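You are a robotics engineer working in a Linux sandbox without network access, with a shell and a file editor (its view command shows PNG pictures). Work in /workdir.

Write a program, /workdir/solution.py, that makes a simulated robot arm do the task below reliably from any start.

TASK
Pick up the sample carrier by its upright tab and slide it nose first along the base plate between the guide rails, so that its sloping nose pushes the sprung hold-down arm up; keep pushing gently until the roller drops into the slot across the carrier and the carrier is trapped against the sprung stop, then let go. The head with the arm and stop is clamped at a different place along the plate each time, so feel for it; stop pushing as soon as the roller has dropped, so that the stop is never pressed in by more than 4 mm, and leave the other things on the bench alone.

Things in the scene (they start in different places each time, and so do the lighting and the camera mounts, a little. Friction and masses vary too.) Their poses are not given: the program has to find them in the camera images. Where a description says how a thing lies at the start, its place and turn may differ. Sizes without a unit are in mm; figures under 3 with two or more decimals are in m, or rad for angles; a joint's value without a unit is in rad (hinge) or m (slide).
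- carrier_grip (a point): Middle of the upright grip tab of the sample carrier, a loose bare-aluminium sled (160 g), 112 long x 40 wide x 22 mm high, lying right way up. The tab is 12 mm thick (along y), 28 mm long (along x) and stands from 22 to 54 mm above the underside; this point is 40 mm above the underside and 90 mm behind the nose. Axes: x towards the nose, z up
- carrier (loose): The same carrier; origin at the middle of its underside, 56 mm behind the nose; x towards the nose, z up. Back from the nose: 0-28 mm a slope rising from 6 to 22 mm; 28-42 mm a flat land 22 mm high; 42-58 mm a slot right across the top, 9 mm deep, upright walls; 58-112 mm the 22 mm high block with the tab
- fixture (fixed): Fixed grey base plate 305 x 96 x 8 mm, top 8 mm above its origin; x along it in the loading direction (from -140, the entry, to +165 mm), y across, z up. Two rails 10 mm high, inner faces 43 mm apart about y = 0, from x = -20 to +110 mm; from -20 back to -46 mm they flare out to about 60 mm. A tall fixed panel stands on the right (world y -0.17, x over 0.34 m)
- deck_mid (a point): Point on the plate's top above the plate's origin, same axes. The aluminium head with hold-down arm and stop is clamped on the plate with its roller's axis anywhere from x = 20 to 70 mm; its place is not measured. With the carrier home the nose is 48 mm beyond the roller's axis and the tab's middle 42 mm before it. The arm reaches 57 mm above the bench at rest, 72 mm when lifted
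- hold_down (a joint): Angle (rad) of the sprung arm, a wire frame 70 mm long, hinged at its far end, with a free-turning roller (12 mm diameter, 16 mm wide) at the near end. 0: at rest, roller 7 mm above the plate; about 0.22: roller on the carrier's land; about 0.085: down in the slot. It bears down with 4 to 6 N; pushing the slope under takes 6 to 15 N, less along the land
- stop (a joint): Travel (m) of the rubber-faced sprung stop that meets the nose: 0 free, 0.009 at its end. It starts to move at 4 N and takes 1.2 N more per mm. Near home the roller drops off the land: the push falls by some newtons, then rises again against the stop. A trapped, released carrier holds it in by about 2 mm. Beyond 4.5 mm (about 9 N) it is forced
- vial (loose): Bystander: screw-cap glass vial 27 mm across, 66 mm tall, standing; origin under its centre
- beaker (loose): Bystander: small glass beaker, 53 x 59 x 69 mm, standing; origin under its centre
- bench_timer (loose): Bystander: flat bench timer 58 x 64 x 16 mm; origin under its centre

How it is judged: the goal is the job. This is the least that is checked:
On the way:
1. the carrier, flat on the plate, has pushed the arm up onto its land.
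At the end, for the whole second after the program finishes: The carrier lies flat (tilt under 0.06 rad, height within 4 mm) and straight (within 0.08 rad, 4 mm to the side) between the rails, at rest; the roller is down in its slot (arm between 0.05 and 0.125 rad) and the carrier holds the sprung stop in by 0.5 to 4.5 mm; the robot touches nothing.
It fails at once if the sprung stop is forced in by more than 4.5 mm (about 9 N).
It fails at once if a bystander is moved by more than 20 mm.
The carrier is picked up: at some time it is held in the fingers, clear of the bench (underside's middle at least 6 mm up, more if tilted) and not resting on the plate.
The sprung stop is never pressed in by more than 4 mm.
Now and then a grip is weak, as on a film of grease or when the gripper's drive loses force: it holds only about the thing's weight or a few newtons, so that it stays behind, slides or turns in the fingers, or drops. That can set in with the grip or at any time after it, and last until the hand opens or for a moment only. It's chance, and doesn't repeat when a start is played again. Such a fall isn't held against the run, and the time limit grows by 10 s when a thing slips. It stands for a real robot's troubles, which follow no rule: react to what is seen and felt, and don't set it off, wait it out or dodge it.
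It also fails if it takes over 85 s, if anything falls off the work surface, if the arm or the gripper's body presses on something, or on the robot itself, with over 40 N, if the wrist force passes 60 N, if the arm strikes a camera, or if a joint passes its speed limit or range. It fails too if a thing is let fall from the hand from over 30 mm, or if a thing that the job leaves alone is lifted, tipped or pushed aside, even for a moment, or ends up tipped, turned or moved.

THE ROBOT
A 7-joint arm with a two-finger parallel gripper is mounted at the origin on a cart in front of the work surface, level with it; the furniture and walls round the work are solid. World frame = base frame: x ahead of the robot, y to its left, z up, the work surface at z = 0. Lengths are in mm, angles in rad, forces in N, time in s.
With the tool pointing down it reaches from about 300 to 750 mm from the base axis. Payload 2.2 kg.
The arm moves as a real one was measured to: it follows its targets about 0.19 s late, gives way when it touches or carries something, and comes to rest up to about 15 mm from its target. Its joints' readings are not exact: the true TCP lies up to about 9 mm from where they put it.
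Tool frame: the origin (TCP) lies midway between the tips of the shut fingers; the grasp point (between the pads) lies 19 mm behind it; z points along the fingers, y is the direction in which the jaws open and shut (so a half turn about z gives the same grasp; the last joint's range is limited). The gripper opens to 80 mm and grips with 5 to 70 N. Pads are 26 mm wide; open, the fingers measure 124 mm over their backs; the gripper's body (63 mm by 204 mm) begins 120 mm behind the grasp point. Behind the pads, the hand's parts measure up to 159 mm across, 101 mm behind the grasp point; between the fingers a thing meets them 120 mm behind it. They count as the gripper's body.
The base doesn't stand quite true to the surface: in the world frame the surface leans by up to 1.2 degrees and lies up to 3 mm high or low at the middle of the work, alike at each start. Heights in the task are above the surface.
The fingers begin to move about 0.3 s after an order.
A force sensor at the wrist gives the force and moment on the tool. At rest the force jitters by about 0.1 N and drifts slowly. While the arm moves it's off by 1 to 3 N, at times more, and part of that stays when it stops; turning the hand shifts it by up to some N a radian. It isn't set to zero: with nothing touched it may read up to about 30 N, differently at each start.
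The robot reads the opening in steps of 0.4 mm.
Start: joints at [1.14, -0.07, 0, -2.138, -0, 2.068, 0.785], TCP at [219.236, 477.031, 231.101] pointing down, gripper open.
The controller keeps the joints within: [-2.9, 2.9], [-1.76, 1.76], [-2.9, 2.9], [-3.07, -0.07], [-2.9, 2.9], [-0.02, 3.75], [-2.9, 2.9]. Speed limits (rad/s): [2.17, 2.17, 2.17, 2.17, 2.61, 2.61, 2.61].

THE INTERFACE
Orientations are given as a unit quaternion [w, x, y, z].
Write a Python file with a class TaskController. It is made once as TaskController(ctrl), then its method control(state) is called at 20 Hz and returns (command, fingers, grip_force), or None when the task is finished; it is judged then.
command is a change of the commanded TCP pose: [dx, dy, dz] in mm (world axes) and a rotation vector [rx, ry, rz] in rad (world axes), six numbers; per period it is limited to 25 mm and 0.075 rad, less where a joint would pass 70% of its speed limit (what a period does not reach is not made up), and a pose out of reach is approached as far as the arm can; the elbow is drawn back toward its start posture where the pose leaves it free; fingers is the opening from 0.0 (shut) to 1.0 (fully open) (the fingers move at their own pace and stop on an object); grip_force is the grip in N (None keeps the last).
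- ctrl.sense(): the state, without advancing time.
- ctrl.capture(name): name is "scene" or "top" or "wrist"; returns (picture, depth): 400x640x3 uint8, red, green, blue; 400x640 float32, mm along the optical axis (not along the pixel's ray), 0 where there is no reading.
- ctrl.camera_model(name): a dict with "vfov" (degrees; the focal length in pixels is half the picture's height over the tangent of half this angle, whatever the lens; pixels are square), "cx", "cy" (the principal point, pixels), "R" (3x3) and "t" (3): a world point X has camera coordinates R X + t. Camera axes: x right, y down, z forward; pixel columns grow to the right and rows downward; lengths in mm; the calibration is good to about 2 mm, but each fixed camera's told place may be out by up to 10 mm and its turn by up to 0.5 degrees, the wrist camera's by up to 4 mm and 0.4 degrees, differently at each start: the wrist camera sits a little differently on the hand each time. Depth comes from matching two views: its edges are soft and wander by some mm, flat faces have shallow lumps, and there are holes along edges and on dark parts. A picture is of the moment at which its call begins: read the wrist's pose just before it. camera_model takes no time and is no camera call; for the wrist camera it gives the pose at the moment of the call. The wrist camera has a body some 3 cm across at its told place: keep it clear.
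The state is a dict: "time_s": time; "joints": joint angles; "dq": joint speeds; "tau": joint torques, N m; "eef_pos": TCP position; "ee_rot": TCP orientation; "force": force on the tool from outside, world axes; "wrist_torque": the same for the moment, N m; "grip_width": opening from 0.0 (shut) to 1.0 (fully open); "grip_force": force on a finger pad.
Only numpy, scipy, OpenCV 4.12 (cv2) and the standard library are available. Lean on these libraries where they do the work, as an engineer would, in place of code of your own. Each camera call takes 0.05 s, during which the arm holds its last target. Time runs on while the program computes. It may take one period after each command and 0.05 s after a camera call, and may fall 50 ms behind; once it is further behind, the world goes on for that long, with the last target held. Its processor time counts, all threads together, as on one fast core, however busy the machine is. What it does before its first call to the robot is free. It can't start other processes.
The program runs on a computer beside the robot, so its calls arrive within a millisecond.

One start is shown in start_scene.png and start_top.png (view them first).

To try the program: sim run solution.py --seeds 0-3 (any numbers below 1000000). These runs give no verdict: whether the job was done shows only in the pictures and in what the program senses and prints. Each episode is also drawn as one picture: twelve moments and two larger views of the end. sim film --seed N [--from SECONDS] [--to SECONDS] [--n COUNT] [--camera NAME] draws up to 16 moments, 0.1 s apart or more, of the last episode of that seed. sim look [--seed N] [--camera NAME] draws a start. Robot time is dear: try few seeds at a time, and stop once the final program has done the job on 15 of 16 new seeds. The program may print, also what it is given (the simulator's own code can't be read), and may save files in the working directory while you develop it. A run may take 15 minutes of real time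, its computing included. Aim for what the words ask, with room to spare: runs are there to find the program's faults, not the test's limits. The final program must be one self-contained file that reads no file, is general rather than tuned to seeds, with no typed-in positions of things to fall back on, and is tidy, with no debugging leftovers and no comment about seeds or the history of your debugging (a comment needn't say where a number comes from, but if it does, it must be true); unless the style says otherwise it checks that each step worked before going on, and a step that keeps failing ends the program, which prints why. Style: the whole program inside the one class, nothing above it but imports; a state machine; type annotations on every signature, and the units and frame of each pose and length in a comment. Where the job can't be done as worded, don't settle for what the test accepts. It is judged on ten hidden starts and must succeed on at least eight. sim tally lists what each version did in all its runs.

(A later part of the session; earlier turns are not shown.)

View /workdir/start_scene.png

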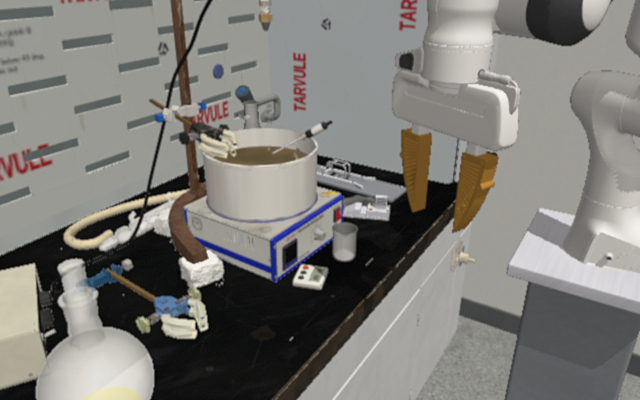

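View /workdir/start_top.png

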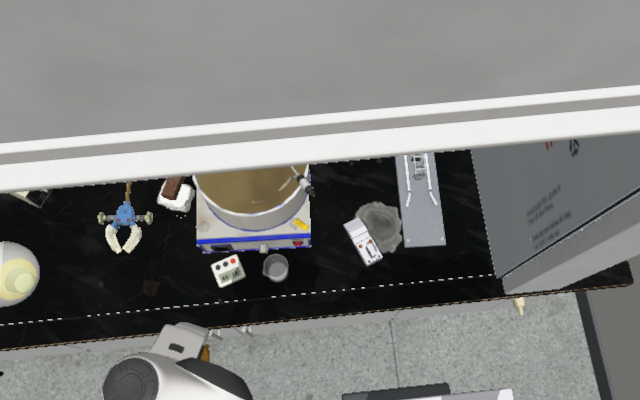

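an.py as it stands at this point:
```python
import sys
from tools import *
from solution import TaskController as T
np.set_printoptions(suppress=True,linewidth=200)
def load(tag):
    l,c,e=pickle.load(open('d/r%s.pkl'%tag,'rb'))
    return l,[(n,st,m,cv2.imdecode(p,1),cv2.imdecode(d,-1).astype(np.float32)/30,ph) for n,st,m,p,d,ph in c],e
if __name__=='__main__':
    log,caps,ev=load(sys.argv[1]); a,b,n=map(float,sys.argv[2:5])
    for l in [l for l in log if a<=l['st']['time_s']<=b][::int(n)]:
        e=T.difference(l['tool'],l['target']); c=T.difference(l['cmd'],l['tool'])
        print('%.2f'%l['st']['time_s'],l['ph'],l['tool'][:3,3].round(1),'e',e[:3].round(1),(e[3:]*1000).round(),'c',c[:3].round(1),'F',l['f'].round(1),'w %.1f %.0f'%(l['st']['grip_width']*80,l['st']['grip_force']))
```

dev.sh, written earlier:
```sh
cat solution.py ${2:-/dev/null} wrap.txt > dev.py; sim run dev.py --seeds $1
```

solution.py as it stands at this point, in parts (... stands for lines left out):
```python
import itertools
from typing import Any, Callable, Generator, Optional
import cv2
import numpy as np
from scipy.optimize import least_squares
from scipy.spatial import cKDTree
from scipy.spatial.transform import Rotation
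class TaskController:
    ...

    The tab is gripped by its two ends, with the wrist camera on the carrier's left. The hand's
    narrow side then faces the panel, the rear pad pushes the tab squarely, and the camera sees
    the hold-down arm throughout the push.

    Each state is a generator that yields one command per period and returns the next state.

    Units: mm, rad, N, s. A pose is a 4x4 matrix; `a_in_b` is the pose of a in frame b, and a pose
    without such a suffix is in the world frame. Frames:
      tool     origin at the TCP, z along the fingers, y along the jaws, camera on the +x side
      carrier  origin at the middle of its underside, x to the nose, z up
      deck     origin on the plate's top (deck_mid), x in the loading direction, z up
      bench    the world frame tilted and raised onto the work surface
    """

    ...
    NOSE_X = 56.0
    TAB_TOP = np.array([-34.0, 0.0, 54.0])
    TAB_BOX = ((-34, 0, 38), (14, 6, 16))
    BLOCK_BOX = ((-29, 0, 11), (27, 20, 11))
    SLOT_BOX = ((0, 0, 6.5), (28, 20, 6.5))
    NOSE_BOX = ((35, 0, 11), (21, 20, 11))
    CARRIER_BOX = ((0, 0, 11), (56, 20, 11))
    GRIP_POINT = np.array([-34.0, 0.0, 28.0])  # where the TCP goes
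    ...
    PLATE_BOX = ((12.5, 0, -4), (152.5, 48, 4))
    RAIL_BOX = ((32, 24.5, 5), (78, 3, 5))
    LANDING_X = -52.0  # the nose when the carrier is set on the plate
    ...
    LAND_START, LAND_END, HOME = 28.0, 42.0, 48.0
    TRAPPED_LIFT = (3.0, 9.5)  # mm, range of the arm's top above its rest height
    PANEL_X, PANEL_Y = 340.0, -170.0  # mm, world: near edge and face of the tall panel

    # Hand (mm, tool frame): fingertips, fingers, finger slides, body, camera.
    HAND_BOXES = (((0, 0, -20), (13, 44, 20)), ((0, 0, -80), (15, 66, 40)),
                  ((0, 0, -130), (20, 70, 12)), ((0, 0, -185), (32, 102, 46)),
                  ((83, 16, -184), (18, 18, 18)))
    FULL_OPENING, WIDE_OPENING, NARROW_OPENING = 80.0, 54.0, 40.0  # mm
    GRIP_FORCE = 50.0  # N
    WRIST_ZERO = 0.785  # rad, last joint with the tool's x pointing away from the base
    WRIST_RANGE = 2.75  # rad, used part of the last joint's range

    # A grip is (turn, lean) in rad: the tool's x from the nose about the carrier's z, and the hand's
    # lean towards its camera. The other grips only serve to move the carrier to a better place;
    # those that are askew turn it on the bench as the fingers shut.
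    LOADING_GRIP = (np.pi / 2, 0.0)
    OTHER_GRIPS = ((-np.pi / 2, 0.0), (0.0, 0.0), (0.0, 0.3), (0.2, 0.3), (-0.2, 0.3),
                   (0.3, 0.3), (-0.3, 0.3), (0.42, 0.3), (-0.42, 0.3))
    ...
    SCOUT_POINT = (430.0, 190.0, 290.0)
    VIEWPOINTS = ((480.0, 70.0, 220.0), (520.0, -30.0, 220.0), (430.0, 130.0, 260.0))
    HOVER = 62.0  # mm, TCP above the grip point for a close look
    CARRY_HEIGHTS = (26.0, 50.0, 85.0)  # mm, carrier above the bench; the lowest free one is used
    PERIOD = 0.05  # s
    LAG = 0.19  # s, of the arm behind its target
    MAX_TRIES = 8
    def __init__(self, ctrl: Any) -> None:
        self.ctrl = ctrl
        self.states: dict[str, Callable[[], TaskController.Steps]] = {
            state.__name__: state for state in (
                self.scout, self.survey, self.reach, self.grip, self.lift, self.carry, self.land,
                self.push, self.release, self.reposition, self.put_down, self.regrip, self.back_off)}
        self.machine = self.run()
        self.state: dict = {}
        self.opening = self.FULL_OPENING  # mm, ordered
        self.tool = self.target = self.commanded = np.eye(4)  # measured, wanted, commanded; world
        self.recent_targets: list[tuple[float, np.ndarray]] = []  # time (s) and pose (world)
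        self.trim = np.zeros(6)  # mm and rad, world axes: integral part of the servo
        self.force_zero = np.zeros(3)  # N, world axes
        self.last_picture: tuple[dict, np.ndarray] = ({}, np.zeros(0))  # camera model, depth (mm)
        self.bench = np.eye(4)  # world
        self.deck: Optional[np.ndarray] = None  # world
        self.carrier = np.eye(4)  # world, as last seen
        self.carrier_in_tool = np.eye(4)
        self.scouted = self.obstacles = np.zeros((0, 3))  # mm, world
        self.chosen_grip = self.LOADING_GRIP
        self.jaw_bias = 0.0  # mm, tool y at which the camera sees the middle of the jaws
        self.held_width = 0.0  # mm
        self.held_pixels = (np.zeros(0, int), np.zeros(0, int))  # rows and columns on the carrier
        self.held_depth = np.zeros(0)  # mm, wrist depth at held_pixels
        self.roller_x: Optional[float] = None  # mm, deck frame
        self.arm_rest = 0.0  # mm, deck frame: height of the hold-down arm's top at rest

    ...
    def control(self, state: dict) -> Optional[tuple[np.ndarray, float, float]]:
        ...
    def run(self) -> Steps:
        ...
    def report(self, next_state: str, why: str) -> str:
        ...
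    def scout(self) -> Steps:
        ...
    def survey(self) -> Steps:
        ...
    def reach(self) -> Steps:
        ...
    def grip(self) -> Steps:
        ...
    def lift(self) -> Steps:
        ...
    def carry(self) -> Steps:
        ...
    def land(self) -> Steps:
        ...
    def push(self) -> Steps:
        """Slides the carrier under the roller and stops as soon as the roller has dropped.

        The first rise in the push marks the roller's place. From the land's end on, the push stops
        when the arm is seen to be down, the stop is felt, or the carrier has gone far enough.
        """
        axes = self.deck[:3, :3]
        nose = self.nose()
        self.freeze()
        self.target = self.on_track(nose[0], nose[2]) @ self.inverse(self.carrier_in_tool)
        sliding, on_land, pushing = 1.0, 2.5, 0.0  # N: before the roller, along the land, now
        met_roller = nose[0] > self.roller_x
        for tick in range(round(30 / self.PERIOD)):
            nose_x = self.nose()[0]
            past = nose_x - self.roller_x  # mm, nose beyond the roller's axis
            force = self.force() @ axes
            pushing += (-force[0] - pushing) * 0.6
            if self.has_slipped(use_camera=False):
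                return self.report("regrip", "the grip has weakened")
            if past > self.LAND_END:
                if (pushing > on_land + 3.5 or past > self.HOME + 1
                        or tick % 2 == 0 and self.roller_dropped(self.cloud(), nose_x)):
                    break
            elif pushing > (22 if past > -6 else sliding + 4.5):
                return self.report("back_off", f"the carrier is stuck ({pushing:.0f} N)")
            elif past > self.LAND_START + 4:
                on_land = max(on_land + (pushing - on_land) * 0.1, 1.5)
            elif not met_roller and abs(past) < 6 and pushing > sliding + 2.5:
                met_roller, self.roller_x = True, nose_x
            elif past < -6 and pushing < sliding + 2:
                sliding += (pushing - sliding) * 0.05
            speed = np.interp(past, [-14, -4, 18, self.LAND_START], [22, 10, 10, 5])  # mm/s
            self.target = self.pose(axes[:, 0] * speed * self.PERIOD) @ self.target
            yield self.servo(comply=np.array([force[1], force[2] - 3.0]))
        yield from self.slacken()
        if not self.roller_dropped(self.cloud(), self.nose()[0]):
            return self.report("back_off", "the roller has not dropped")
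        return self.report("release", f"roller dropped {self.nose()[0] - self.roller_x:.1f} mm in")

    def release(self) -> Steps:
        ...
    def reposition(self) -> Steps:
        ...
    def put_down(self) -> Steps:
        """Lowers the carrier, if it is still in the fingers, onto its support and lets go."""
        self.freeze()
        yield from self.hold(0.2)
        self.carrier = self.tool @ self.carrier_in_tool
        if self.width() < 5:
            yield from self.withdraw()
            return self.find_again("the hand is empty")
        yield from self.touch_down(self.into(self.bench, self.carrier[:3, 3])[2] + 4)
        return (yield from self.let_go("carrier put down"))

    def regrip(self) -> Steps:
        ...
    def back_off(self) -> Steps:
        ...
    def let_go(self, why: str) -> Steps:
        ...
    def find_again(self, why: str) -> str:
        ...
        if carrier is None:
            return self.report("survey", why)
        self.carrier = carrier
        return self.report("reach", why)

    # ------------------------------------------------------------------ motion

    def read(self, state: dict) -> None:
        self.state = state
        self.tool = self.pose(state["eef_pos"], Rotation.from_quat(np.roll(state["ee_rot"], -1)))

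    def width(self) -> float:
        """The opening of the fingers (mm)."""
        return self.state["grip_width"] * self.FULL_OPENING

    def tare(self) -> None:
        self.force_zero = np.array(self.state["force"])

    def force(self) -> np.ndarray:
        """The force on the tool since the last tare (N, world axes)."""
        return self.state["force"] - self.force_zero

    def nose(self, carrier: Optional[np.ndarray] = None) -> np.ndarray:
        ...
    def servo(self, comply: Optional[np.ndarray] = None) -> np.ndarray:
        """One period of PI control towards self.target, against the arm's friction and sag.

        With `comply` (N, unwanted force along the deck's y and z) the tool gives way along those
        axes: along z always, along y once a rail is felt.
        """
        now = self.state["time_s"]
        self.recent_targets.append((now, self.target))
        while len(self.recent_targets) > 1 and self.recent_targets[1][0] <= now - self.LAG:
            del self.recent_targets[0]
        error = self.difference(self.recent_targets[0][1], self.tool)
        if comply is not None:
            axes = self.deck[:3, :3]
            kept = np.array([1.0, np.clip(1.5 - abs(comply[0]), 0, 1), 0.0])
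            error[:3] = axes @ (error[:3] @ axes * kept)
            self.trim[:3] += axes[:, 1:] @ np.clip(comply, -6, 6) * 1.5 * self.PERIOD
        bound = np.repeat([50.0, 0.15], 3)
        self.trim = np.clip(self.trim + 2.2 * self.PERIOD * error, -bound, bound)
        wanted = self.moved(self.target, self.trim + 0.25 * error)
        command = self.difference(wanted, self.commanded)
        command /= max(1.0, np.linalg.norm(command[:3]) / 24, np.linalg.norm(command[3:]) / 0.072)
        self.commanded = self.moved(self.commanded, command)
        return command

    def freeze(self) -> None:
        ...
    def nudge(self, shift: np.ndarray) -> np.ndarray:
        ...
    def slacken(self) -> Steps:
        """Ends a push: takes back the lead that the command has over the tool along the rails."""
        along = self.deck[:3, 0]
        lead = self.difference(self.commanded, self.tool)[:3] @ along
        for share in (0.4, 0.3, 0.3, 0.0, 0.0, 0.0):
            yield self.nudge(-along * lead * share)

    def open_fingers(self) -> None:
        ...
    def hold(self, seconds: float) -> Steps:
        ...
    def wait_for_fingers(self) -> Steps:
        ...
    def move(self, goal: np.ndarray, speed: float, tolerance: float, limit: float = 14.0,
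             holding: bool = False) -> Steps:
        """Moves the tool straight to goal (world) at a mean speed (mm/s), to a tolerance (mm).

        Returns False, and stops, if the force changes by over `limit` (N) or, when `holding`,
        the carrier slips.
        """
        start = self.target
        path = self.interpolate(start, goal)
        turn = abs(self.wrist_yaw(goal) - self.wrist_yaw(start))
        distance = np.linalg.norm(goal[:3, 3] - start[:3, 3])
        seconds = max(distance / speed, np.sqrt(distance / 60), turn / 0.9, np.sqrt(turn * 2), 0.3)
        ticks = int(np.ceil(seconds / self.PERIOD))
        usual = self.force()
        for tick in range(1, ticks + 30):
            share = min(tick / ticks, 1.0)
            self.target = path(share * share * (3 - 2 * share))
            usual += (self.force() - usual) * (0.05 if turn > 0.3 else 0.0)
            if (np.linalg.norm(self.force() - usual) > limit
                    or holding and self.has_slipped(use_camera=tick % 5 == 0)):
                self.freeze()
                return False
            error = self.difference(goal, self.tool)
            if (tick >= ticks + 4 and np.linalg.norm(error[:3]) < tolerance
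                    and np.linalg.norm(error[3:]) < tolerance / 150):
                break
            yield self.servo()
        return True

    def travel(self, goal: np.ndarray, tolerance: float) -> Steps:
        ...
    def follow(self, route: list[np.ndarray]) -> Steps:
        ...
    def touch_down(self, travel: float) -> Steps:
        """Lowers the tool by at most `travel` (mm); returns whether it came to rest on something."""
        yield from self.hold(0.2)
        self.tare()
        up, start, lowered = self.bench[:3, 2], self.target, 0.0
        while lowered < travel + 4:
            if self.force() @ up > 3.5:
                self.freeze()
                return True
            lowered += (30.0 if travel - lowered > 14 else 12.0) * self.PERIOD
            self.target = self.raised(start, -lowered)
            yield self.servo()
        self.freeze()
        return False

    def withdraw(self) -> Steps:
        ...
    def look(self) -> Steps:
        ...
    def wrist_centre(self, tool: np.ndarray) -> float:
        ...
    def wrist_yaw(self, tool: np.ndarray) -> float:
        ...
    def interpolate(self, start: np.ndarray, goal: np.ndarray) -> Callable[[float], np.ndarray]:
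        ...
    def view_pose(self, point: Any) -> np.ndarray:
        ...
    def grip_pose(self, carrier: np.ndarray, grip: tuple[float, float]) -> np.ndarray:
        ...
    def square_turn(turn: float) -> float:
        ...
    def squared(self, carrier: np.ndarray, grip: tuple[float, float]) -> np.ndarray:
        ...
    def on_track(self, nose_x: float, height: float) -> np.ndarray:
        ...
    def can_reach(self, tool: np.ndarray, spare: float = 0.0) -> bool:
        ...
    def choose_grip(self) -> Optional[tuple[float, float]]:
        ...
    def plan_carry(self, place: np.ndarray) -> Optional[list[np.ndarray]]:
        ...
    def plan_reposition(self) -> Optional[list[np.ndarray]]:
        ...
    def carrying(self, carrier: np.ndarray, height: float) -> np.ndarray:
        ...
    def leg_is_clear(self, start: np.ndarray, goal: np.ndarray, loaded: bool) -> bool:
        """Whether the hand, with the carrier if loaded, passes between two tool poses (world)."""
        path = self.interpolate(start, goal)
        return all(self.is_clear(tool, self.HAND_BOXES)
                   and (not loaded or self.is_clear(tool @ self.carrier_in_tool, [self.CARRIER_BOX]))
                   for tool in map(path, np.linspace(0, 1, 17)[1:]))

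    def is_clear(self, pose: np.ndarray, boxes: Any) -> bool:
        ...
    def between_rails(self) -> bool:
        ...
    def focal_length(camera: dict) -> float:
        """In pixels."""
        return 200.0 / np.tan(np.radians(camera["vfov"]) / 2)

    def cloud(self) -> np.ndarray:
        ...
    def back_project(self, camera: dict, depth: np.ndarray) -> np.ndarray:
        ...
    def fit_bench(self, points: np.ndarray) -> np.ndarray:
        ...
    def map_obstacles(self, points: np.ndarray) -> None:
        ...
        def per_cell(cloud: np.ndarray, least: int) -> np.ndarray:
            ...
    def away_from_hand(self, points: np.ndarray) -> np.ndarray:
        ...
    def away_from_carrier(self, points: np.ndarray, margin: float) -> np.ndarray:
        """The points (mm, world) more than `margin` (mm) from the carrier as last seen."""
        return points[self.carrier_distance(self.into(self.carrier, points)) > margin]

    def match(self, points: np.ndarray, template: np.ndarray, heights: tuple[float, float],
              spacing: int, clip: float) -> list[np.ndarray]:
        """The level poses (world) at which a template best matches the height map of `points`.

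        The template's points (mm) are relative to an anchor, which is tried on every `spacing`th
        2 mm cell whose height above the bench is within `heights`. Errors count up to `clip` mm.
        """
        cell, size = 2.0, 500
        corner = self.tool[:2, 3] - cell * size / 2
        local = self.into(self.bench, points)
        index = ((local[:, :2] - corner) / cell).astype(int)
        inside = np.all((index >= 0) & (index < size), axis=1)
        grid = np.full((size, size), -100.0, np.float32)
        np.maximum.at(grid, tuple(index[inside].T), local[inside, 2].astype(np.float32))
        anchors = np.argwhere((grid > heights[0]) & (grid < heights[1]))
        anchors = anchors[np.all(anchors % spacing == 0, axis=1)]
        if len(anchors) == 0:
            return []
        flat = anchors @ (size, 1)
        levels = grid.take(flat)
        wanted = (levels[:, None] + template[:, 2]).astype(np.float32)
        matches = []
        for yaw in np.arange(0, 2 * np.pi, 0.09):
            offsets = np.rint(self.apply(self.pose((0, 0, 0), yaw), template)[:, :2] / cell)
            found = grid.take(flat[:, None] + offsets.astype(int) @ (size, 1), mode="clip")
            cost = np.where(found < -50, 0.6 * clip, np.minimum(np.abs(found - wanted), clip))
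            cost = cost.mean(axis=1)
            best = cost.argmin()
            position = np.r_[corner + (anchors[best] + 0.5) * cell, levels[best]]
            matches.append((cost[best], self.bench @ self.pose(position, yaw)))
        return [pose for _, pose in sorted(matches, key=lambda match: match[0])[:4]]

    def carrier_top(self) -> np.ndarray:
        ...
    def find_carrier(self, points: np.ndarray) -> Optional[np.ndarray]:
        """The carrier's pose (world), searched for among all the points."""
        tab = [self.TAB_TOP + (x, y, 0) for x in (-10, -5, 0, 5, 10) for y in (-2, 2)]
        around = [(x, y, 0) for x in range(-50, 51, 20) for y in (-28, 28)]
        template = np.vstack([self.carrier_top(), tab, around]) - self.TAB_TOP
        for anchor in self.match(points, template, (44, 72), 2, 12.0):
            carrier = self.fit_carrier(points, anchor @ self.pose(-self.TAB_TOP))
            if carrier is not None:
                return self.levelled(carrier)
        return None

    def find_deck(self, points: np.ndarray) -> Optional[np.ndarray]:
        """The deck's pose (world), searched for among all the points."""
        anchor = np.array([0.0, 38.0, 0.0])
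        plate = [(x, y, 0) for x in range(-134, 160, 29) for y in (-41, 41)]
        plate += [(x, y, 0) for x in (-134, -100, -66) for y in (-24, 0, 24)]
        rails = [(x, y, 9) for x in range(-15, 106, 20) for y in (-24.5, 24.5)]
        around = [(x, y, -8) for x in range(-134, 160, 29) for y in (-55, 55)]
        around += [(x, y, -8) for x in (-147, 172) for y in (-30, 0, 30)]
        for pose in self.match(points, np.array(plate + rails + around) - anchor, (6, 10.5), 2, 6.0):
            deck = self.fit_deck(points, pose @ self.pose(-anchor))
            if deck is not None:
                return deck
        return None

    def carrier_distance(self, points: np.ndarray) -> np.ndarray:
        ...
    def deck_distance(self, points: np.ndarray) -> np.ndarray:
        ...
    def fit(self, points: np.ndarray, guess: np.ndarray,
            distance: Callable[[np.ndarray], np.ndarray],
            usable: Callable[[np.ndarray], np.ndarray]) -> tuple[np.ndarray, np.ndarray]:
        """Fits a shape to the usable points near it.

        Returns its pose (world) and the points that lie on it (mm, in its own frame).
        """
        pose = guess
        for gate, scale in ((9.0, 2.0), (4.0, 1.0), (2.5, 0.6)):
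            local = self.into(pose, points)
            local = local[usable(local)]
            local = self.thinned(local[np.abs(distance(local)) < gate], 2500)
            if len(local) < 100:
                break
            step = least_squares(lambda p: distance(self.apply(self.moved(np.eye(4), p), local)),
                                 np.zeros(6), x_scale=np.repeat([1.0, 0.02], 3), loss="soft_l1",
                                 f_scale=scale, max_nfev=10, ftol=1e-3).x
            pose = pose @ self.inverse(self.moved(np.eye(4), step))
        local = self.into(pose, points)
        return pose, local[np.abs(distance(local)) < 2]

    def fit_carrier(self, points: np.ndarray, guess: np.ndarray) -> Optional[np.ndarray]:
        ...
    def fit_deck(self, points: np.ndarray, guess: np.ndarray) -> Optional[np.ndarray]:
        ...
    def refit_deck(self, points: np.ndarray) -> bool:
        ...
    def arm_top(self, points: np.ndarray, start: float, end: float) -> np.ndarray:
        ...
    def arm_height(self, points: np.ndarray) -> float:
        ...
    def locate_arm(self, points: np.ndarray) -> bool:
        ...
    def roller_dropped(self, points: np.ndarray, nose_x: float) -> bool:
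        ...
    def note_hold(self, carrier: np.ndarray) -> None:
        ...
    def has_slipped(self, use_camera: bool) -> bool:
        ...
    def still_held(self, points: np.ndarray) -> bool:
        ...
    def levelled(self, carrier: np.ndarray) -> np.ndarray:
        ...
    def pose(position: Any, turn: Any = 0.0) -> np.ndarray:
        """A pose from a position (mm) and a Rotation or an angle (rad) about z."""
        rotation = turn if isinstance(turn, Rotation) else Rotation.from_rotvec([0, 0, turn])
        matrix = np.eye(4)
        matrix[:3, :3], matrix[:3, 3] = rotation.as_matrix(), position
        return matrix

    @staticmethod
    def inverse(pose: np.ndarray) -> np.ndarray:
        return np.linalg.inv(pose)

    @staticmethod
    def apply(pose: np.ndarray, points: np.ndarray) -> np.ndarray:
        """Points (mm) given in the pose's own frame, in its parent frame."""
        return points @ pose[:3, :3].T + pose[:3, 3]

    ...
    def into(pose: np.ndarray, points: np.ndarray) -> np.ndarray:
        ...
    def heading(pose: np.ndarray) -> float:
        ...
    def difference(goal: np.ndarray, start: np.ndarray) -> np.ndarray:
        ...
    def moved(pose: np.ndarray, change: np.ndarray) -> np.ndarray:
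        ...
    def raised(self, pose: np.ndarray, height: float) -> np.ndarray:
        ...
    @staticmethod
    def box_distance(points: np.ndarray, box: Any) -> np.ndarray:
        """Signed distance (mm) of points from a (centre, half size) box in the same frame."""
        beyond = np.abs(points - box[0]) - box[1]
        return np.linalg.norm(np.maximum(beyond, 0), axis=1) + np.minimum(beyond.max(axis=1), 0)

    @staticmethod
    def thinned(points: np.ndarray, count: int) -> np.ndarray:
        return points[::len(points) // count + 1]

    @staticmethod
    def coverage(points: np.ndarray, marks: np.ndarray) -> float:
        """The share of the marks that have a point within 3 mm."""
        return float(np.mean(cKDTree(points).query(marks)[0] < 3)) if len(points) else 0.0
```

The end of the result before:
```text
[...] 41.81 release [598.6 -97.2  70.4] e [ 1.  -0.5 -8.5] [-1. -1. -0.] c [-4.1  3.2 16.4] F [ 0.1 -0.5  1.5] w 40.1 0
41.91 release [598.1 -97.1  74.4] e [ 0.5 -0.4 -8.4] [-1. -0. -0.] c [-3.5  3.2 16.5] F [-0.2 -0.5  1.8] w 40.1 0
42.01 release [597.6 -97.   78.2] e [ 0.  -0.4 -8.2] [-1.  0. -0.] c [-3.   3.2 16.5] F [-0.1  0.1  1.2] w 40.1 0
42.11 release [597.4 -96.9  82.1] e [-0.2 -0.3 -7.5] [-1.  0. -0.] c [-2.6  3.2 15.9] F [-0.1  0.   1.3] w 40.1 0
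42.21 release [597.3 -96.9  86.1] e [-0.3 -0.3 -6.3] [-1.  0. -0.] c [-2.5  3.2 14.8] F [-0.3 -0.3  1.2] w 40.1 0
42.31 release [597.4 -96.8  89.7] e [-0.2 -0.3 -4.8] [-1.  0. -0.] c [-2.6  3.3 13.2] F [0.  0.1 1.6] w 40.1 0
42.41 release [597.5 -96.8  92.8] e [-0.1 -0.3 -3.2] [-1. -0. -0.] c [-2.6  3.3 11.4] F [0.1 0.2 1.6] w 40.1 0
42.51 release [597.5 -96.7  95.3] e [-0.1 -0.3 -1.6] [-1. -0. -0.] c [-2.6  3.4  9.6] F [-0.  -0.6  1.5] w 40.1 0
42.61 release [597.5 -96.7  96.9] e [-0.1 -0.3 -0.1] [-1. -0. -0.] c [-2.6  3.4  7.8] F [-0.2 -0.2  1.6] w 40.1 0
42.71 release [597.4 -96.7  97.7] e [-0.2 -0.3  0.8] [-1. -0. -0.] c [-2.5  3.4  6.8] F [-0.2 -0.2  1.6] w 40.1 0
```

```bash
cd /workdir; python3 - <<'E'
s=open('solution.py').read()
def rep(a,b):
    global s
    assert s.count(a)==1,a
    s=s.replace(a,b)
rep("past > self.HOME + 1\n","past > self.HOME + 0.5\n")
rep('''        yield from self.hold(0.2)
        self.carrier = self.tool @ self.carrier_in_tool
        if self.width() < 5:''','''        yield from self.hold(0.4)
        self.carrier = self.tool @ self.carrier_in_tool
        if self.width() < 4:''')
rep('''"""Ends a push: takes back the lead that the command has over the tool along the rails."""''','''"""Ends a push: draws the command back along the rails until it is 2 mm behind the tool."""''')
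rep("[:3] @ along\n","[:3] @ along + 2\n")
rep('''    def read(self, state: dict) -> None:
''','''    def read(self, state: dict) -> None:
        """Keeps the robot's state and the measured tool pose (world)."""
''')
rep('''    def tare(self) -> None:
''','''    def tare(self) -> None:
        """Takes the present wrist force as zero."""
''')
rep('''    def inverse(pose: np.ndarray) -> np.ndarray:
''','''    def inverse(pose: np.ndarray) -> np.ndarray:
        """The pose of the parent frame in the pose's own frame."""
''')
rep('''count: int) -> np.ndarray:
''','''count: int) -> np.ndarray:
        """At most `count` of the points, evenly taken."""
''')
rep('"""In pixels."""','"""The camera\'s focal length (pixels)."""')
rep("`spacing`th\n        2 mm cell whose","second\n        2 mm cell whose")
rep("spacing: int, clip","clip")
rep("anchors % spacing","anchors % 2")
rep("(44, 72), 2, 12.0","(44, 72), 12.0")
rep("(6, 10.5), 2, 6.0","(6, 10.5), 6.0")
rep('''        around = [(x, y, -8) for x in range(-134, 160, 29) for y in (-55, 55)]''','''        around = [(x, y, -8) for x in range(-134, 160, 29) for y in (-55, 55)]''')
rep('''        anchor = np.array([0.0, 38.0, 0.0])
''','''        anchor = np.array([0.0, 38.0, 0.0])  # mm, deck frame, as are the template's points
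''')
rep('''        template = np.vstack([self.carrier_top(), tab, around]) - self.TAB_TOP
''','''        template = np.vstack([self.carrier_top(), tab, around]) - self.TAB_TOP  # mm, carrier axes
''')
rep("cell, size = 2.0, 500\n","cell, size = 2.0, 500  # mm, cells along a side\n")
rep("((9.0, 2.0), (4.0, 1.0), (2.5, 0.6)):","((9.0, 2.0), (4.0, 1.0), (2.5, 0.6)):  # mm")
rep("bound = np.repeat([50.0, 0.15], 3)","bound = np.repeat([50.0, 0.15], 3)  # mm, rad")
rep("        usual = self.force()\n","        usual = self.force()  # N; follows the sensor's shift while the hand turns\n")
rep("self.bench[:3, 2], self.target, 0.0\n","self.bench[:3, 2], self.target, 0.0  # world; lowered in mm\n")
rep("            yield self.servo(comply=np.array([force[1], force[2] - 3.0]))","            yield self.servo(comply=np.array([force[1], force[2] - self.PRESS_FORCE]))")
rep("    GRIP_FORCE = 50.0  # N\n","    GRIP_FORCE = 50.0  # N\n    PRESS_FORCE = 3.0  # N, from the plate while the carrier slides\n")
rep('''    Units: mm, rad, N, s. A pose is a 4x4 matrix; `a_in_b` is the pose of a in frame b, and a pose
    without such a suffix is in the world frame. Frames:''','''    Units: mm, rad, N, s. A pose is a 4x4 matrix; `a_in_b` is the pose of a in frame b, and other
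    poses, and `points`, are in the world frame unless a comment says otherwise. Frames:''')
open('solution.py','w').write(s)
E
awk 'length>100{print FNR": "length": "$0}' solution.py; python3 -m pyflakes solution.py 2>&1 | head; sed -n 160,330p solution.py
```

```text
59: 101:     # A grip is (turn, lean) in rad: the tool's x from the nose about the carrier's z, and the hand's
81: 101:                 self.push, self.release, self.reposition, self.put_down, self.regrip, self.back_off)}
475: 101:         """Lowers the tool by at most `travel` (mm); returns whether it came to rest on something."""
524: 102:         """The tool pose (world) at a point (mm, world), pointing down with the camera on the left."""
540: 102:         """The carrier's pose (world) once the shutting fingers have turned its tab square to them."""
545: 102:         """The carrier's pose (world) in line with the rails, its nose and height (mm, deck) given."""
579: 101:                 if all(self.leg_is_clear(a, b, loaded=True) for a, b in zip([start] + route, route)):
603: 105:         """The tool pose (world) holding the carrier over a pose (world), `height` (mm) off the bench."""
611: 101:                    and (not loaded or self.is_clear(tool @ self.carrier_in_tool, [self.CARRIER_BOX]))
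626: 101:         """Whether the carrier, once landed and as last seen, lies flat and straight on its track."""
668: 104:         """Maps (mm, world) all that is neither bench nor carrier, solid to 60 mm below what is seen."""
725: 101:         profile = [(-50, 22), (-40, 22), (-28, 22), (-16, 22), (-8, 22), (6, 13), (18, 22), (24, 22)]
801: 101:         marks = [(x, y, z) for x in range(-15, 106, 10) for y, z in ((24.5, 9), (-24.5, 9), (42, 0))]
844: 101:         pixels = seen[:, :2] / seen[:, 2:] * self.focal_length(camera) + (camera["cx"], camera["cy"])
852: 103:         if self.state["grip_force"] < 0.3 * self.GRIP_FORCE or abs(self.width() - self.held_width) > 5:
        if choice is None:
            return self.report("failed", "no grip on the tab is clear of the other things")
        self.chosen_grip = choice
        self.open_fingers()
        hover = self.raised(self.grip_pose(self.carrier, choice), self.HOVER)
        if not (yield from self.travel(hover, tolerance=6)):
            return self.report("failed", "the hand met something on its way to the carrier")
        carrier = self.fit_carrier((yield from self.look()), self.carrier)
        if carrier is None:
            return self.report("survey", "the carrier is not where it was seen")
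        self.carrier = self.levelled(carrier)
        grip = self.grip_pose(self.carrier, choice)
        if ((yield from self.move(grip @ self.pose((0, 0, -34)), speed=60, tolerance=2.5))
                and (yield from self.move(grip, speed=30, tolerance=2, limit=5))):
            return self.report("grip", "fingers around the tab")
        if np.linalg.norm(self.difference(grip, self.tool)[:3]) < 7:
            yield from self.move(self.raised(self.tool, 4), speed=30, tolerance=1.5, limit=25)
            return self.report("grip", "fingertips touched the block beside the tab")
        yield from self.withdraw()
        return self.report("survey", "the fingers met something on the way down")

    def grip(self) -> Steps:
        """Shuts the fingers and checks that they hold the tab firmly."""
        tab_size = 28.0 if abs(self.chosen_grip[0]) > 1 else 12.0  # mm, between the pads
        self.tare()
        self.opening = 0.0
        yield from self.wait_for_fingers()
        carrier = self.fit_carrier(self.cloud(), self.squared(self.carrier, self.chosen_grip))
        if carrier is None or not tab_size - 7 < self.width() < tab_size + 2:  # the pads flex
            return (yield from self.let_go(f"the tab is not in the jaws ({self.width():.1f} mm)"))
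        self.note_hold(carrier)
        self.chosen_grip = (self.square_turn(self.chosen_grip[0]), self.chosen_grip[1])
        self.jaw_bias = self.apply(self.carrier_in_tool, self.GRIP_POINT)[1]
        if self.state["grip_force"] < 0.7 * self.GRIP_FORCE:
            return self.report("regrip", f"weak grip ({self.state['grip_force']:.0f} N)")
        return self.report("push" if self.between_rails() else "lift", "tab gripped")

    def lift(self) -> Steps:
        """Lifts the carrier a little and checks that it came along."""
        if not ((yield from self.move(self.raised(self.tool, 24), speed=70, tolerance=4,
                                      holding=True))
                and self.still_held((yield from self.look()))):
            return self.report("put_down", "the carrier did not come up firmly")
        loading = self.chosen_grip == self.LOADING_GRIP
        return self.report("carry" if loading else "reposition", "carrier lifted")

    def carry(self) -> Steps:
        """Takes the carrier, low over the bench, to just above the plate's entry."""
        route = self.plan_carry(self.on_track(self.LANDING_X, 0))
        if route is None:
            return self.report("put_down", "no free way to the plate")
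        if not (yield from self.follow(route)):
            return self.report("put_down", "the carrier slipped or met something")
        return self.report("land", "above the plate")

    def land(self) -> Steps:
        """Measures carrier and fixture in one picture, lines them up and sets the carrier down."""
        points = yield from self.look()
        if not self.still_held(points):
            return self.report("put_down", "the carrier has moved in the fingers")
        if not self.refit_deck(points) or not self.locate_arm(points):
            return self.report("put_down", "the fixture or its arm is not in view")
        above = self.on_track(self.LANDING_X, 6) @ self.inverse(self.carrier_in_tool)
        if not (yield from self.move(above, speed=50, tolerance=2, holding=True)):
            return self.report("put_down", "the carrier slipped or met something")
        if not (yield from self.touch_down(14)) or abs(self.nose()[2]) > 4:
            return self.report("put_down", "the carrier did not land on the plate")
        return self.report("push", "carrier on the plate")

    def push(self) -> Steps:
        """Slides the carrier under the roller and stops as soon as the roller has dropped.

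        The first rise in the push marks the roller's place. From the land's end on, the push stops
        when the arm is seen to be down, the stop is felt, or the carrier has gone far enough.
        """
        axes = self.deck[:3, :3]
        nose = self.nose()
        self.freeze()
        self.target = self.on_track(nose[0], nose[2]) @ self.inverse(self.carrier_in_tool)
        sliding, on_land, pushing = 1.0, 2.5, 0.0  # N: before the roller, along the land, now
        met_roller = nose[0] > self.roller_x
        for tick in range(round(30 / self.PERIOD)):
            nose_x = self.nose()[0]
            past = nose_x - self.roller_x  # mm, nose beyond the roller's axis
            force = self.force() @ axes
            pushing += (-force[0] - pushing) * 0.6
            if self.has_slipped(use_camera=False):
                return self.report("regrip", "the grip has weakened")
            if past > self.LAND_END:
                if (pushing > on_land + 3.5 or past > self.HOME + 0.5
                        or tick % 2 == 0 and self.roller_dropped(self.cloud(), nose_x)):
                    break
            elif pushing > (22 if past > -6 else sliding + 4.5):
                return self.report("back_off", f"the carrier is stuck ({pushing:.0f} N)")
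            elif past > self.LAND_START + 4:
                on_land = max(on_land + (pushing - on_land) * 0.1, 1.5)
            elif not met_roller and abs(past) < 6 and pushing > sliding + 2.5:
                met_roller, self.roller_x = True, nose_x
            elif past < -6 and pushing < sliding + 2:
                sliding += (pushing - sliding) * 0.05
            speed = np.interp(past, [-14, -4, 18, self.LAND_START], [22, 10, 10, 5])  # mm/s
            self.target = self.pose(axes[:, 0] * speed * self.PERIOD) @ self.target
            yield self.servo(comply=np.array([force[1], force[2] - self.PRESS_FORCE]))
        yield from self.slacken()
        if not self.roller_dropped(self.cloud(), self.nose()[0]):
            return self.report("back_off", "the roller has not dropped")
        return self.report("release", f"roller dropped {self.nose()[0] - self.roller_x:.1f} mm in")

    def release(self) -> Steps:
        """Lets go, withdraws and checks that the carrier lies trapped."""
        self.carrier = self.tool @ self.carrier_in_tool
        self.opening = self.NARROW_OPENING
        yield from self.wait_for_fingers()
        yield from self.withdraw()
        points = yield from self.look()
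        carrier = self.fit_carrier(points, self.carrier)
        if carrier is None or not self.refit_deck(points):
            return self.report("survey", "the carrier is not in view after letting go")
        self.carrier = carrier
        if not (self.between_rails() and self.roller_dropped(points, self.nose(carrier)[0])):
            return self.report("reach", "the carrier is not trapped")
        return self.report("done", "the carrier is trapped and the hand is clear")

    def reposition(self) -> Steps:
        """Takes the carrier to a free place and heading at which the loading grip is possible."""
        route = self.plan_reposition()
        if route is None:
            return self.report("put_down", "no free place to turn the carrier")
        if not (yield from self.follow(route)):
            return self.report("put_down", "the carrier slipped or met something")
        return self.report("put_down", "carrier placed for the loading grip")

    def put_down(self) -> Steps:
        """Lowers the carrier, if it is still in the fingers, onto its support and lets go."""
        self.freeze()
        yield from self.hold(0.4)
        self.carrier = self.tool @ self.carrier_in_tool
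        if self.width() < 4:
            yield from self.withdraw()
            return self.find_again("the hand is empty")
        yield from self.touch_down(self.into(self.bench, self.carrier[:3, 3])[2] + 4)
        return (yield from self.let_go("carrier put down"))

    def regrip(self) -> Steps:
        """Opens the fingers around the resting carrier's tab, to grip it afresh."""
        self.carrier = self.tool @ self.carrier_in_tool
        if self.between_rails():
            yield from self.slacken()
        self.opening = self.held_width + 14
        yield from self.wait_for_fingers()
        if self.between_rails() and self.roller_dropped(self.cloud(), self.nose()[0]):
            return self.report("release", "the roller has dropped already")
        return self.report("grip", "fingers opened")

    def back_off(self) -> Steps:
        """Draws the carrier back along the plate and measures it afresh against the rails."""
        yield from self.slacken()
        back = self.pose(self.deck[:3, 0] * -10) @ self.tool
        yield from self.move(back, speed=15, tolerance=2, limit=12)
        points = yield from self.look()
        if not self.still_held(points) or not self.refit_deck(points):
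            return self.report("put_down", "the carrier has moved in the fingers")
        return self.report("push", "backed off")

    def let_go(self, why: str) -> Steps:
        """Opens, withdraws and returns the state that picks the carrier up again."""
        self.open_fingers()
        yield from self.wait_for_fingers()
        yield from self.withdraw()
        return self.find_again(why)
```

```bash
cd /workdir; python3 - <<'E'
s=open('solution.py').read()
def rep(a,b):
    global s
    assert s.count(a)==1,a
    s=s.replace(a,b)
rep('''about the carrier's z, and the hand's
    # lean towards its camera. The other grips only serve to move the carrier to a better place;
    # those that are askew turn it on the bench as the fingers shut.''','''about the carrier's z, and the
    # hand's lean towards its camera. The other grips only serve to move the carrier to a better
    # place; those that are askew turn it on the bench as the fingers shut.''')
rep('''self.carry, self.land,
                self.push, self.release, self.reposition, self.put_down, self.regrip, self.back_off)}''','''self.carry, self.land,
                self.push, self.release,
                self.reposition, self.put_down, self.regrip, self.back_off)}''')
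rep("returns whether it came to rest on something.","returns whether it met a support.")
rep("pointing down with the camera on the left.","pointing down, camera on the left.")
rep("once the shutting fingers have turned its tab square to them.","once the shutting fingers have turned it square to them.")
rep("in line with the rails, its nose and height (mm, deck) given.","in line with the rails; nose_x and height in mm, deck.")
rep('''                if all(self.leg_is_clear(a, b, loaded=True) for a, b in zip([start] + route, route)):''','''                legs = zip([start] + route, route)
                if all(self.leg_is_clear(a, b, loaded=True) for a, b in legs):''')
rep("The tool pose (world) holding the carrier over a pose (world), `height` (mm) off the bench.","The tool pose that holds the carrier over a pose (world), `height` (mm) off the bench.")
rep('''        return all(self.is_clear(tool, self.HAND_BOXES)
                   and (not loaded or self.is_clear(tool @ self.carrier_in_tool, [self.CARRIER_BOX]))
''','''        load = [self.CARRIER_BOX] if loaded else []
        return all(self.is_clear(tool, self.HAND_BOXES)
                   and self.is_clear(tool @ self.carrier_in_tool, load)
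''')
rep("lies flat and straight on its track.","lies flat and in line.")
rep("Maps (mm, world) all that is neither bench nor carrier, solid to 60 mm below what is seen.","Maps (mm, world) all but bench and carrier, as solid to 60 mm below what is seen.")
rep("[(-50, 22), (-40, 22), (-28, 22), (-16, 22), (-8, 22), (6, 13), (18, 22), (24, 22)]","[(x, 22) for x in (-50, -40, -28, -16, -8, 18, 24)] + [(6, 13)]")
rep('''        marks = [(x, y, z) for x in range(-15, 106, 10) for y, z in ((24.5, 9), (-24.5, 9), (42, 0))]''','''        marks = [(x, y, z) for x in range(-15, 106, 10)
                 for y, z in ((24.5, 9), (-24.5, 9), (42, 0))]''')
rep('''        pixels = seen[:, :2] / seen[:, 2:] * self.focal_length(camera) + (camera["cx"], camera["cy"])''','''        centre = (camera["cx"], camera["cy"])
        pixels = seen[:, :2] / seen[:, 2:] * self.focal_length(camera) + centre''')
rep('''        if self.state["grip_force"] < 0.3 * self.GRIP_FORCE or abs(self.width() - self.held_width) > 5:''','''        if (self.state["grip_force"] < 0.3 * self.GRIP_FORCE
                or abs(self.width() - self.held_width) > 5):''')
open('solution.py','w').write(s)
E
awk 'length>100' solution.py
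cat > inject.txt <<'E'


_B0 = TaskController
class TaskController(_B0):
    def force(s):
        f=super().force()
        if s.phase=='push' and getattr(s,'tag','')=='+2.2' and not any(e['n']=='back_off' for e in s.ev) and s.nose()[0]>-22: f=f-[8,0,0]
        return f
    def grip_pose(s,c,g):
        p=super().grip_pose(c,g)
        return s.raised(p,-8) if s.tag=='+2.2' else p
E
bash dev.sh 1 inject.txt; python3 an.py +2.2 10 14 3; python3 push.py +2.2
```

```text
seed 1: ran (43.46 s, 1.61 s of it while the program computed)
  peaks (forces smoothed over 0.04 s; joint_speed as a share of its limit): {'wrist_N': 7.5, 'joint_speed': 0.54}
  printed:
      2.7 s: surroundings recorded -> survey
      4.5 s: carrier and fixture found -> reach
     12.3 s: fingertips touched the block beside the tab -> grip
     13.2 s: tab gripped -> lift
     14.3 s: carrier lifted -> carry
     17.4 s: above the plate -> land
     19.9 s: carrier on the plate -> push
     21.4 s: the carrier is stuck (6 N) -> back_off
     23.8 s: backed off -> push
     25.1 s: the carrier is stuck (5 N) -> back_off
     26.2 s: backed off -> push
     27.2 s: the carrier is stuck (5 N) -> back_off
     28.4 s: backed off -> push
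     38.5 s: roller dropped 47.4 mm in -> release
     41.6 s: the carrier is trapped and the hand is clear -> done
    tag +2.2
seed 1 drawn, picture: /workdir/pics/film_61_1.png
1 run
10.00 reach [534.3  82.   52.2] e [-0.7  1.6 15.1] [ 7.  2. -4.] c [  1.5  -2.5 -13.5] F [-0.8  4.7  0.1] w 54.1 0
10.15 reach [531.8  81.3  46.8] e [-3.3  1.  16.1] [ 6.  6. -4.] c [  5.7  -2.  -17.2] F [-1.   4.4  0.9] w 54.1 0
10.30 reach [532.   80.7  37.9] e [-3.1  0.5 12.6] [ 4.  5. -3.] c [  6.4  -1.6 -15.1] F [-0.5  4.1  0.1] w 54.1 0
10.45 reach [532.5  80.2  28.4] e [-2.6  0.   6.4] [ 1.  4. -2.] c [ 6.7 -1.1 -8.9] F [-1.   4.6  0.5] w 54.1 0
10.60 reach [532.8  80.1  22.8] e [ 0.  -0.  -0.3] [0. 0. 0.] c [ 4.1 -1.  -1.7] F [-4.1  3.8  8.9] w 54.1 5
10.75 reach [533.1  80.2  23.4] e [ 0.4  0.  -2.4] [ 0. -1.  0.] c [ 3.5 -1.1  0.2] F [-2.3  4.1  4.2] w 54.1 2
10.90 reach [533.1  80.2  23.4] e [ 0.4  0.  -3.4] [ 1. -1. -0.] c [ 3.3 -1.1  1.8] F [-2.3  4.1  4. ] w 54.1 2
11.05 reach [533.2  80.2  23.5] e [ 0.5  0.1 -3.3] [ 1. -1.  0.] c [ 3.1 -1.1  3.1] F [-2.4  4.2  3.1] w 54.1 2
11.20 reach [533.3  80.2  23.6] e [ 0.5  0.1 -3.2] [ 1. -1.  0.] c [ 2.9 -1.2  4. ] F [-2.1  4.1  2.3] w 54.1 1
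11.35 reach [533.3  80.3  23.7] e [ 0.6  0.1 -3.1] [ 0. -2.  0.] c [ 2.6 -1.2  5. ] F [-1.9  4.1  1.8] w 54.1 1
11.50 reach [533.4  80.3  23.8] e [ 0.6  0.1 -3. ] [ 0. -2.  0.] c [ 2.3 -1.3  5.8] F [-1.7  4.1  1.2] w 54.1 1
11.65 reach [533.4  80.3  23.9] e [ 0.7  0.1 -2.9] [ 0. -2. -0.] c [ 2.  -1.4  6.6] F [-1.4  4.2  0.6] w 54.1 0
11.80 reach [533.5  80.5  24.1] e [ 0.8  0.3 -2.7] [ 1. -2. -0.] c [ 1.7 -1.6  7.3] F [-1.1  4.4 -0.1] w 54.1 0
11.95 reach [533.7  80.7  24.4] e [ 0.9  0.5 -2.4] [ 1. -3. -1.] c [ 1.2 -2.1  7.8] F [-1.1  4.3 -0. ] w 54.1 0
12.10 reach [534.   80.8  25. ] e [ 1.2  0.6 -1.8] [ 1. -4. -0.] c [ 0.4 -2.4  7.7] F [-0.9  4.5 -0.2] w 54.1 0
12.25 reach [534.4  80.7  25.7] e [ 1.6  0.5 -1.1] [ 1. -5. -0.] c [-0.5 -2.5  7.3] F [-1.1  4.6  0. ] w 54.1 0
12.40 grip [534.6  80.6  26.1] e [0. 0. 0.] [0. 0. 0.] c [-1.  -2.4  7. ] F [-0.1 -0.   0.1] w 54.1 0
12.55 grip [534.7  80.6  26.2] e [0. 0. 0.] [0. 0. 0.] c [-1.  -2.4  6.9] F [-0.1  0.1  0.1] w 54.1 0
12.70 grip [534.7  80.6  26.1] e [0. 0. 0.] [0. 0. 0.] c [-1.  -2.4  6.9] F [-0.2  0.2  0.2] w 52.0 0
12.85 grip [534.7  80.6  26.1] e [0. 0. 0.] [0. 0. 0.] c [-1.  -2.4  6.9] F [-0.1  0.2  0.2] w 38.4 0
13.00 grip [534.7  80.9  26.2] e [0. 0. 0.] [0. 0. 0.] c [-1.  -2.6  6.9] F [-0.2 -0.1  0.6] w 25.5 50
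13.15 grip [534.7  80.9  26.2] e [0. 0. 0.] [0. 0. 0.] c [-1.  -2.7  6.8] F [-0.4  0.1  0.1] w 25.5 50
13.42 lift [534.7  80.9  26.2] e [-0.  -0.1 -3.3] [ 0.  0. -0.] c [-1.  -2.6 10.3] F [-0.3  0.1 -0. ] w 25.5 50
13.62 lift [534.9  80.9  26.7] e [  0.2  -0.1 -10.1] [ 0. -1.  0.] c [-1.4 -2.5 18.1] F [-0.2  0.  -1.8] w 25.5 50
13.77 lift [534.8  81.   29.1] e [  0.1  -0.3 -15.7] [-0. -0.  0.] c [-1.3 -2.4 26.1] F [ 0.3  0.1 -2.4] w 25.5 50
13.97 lift [534.2  81.3  39.8] e [ -0.5  -0.  -10. ] [1. 1. 0.] c [-0.4 -2.6 22.1] F [-0.2  0.5 -1.6] w 25.5 50
seen roller 35.86835111370192
+2.2 roller 34.8 rest 46.6
[[ 45.449  58.488 421.     45.23   38.017  -0.824   0.963  -0.01   -0.001  -0.002]
 [ 47.454  52.757 400.     47.174  38.167  -0.788   0.994  -0.011   0.     -0.004]
 [ 47.369  52.583 424.     47.069  38.517  -0.686   0.943  -0.005  -0.002  -0.005]
 [ 46.39   52.155 256.     46.431  41.617  -2.955   0.959  -0.011  -0.005  -0.015]]
```

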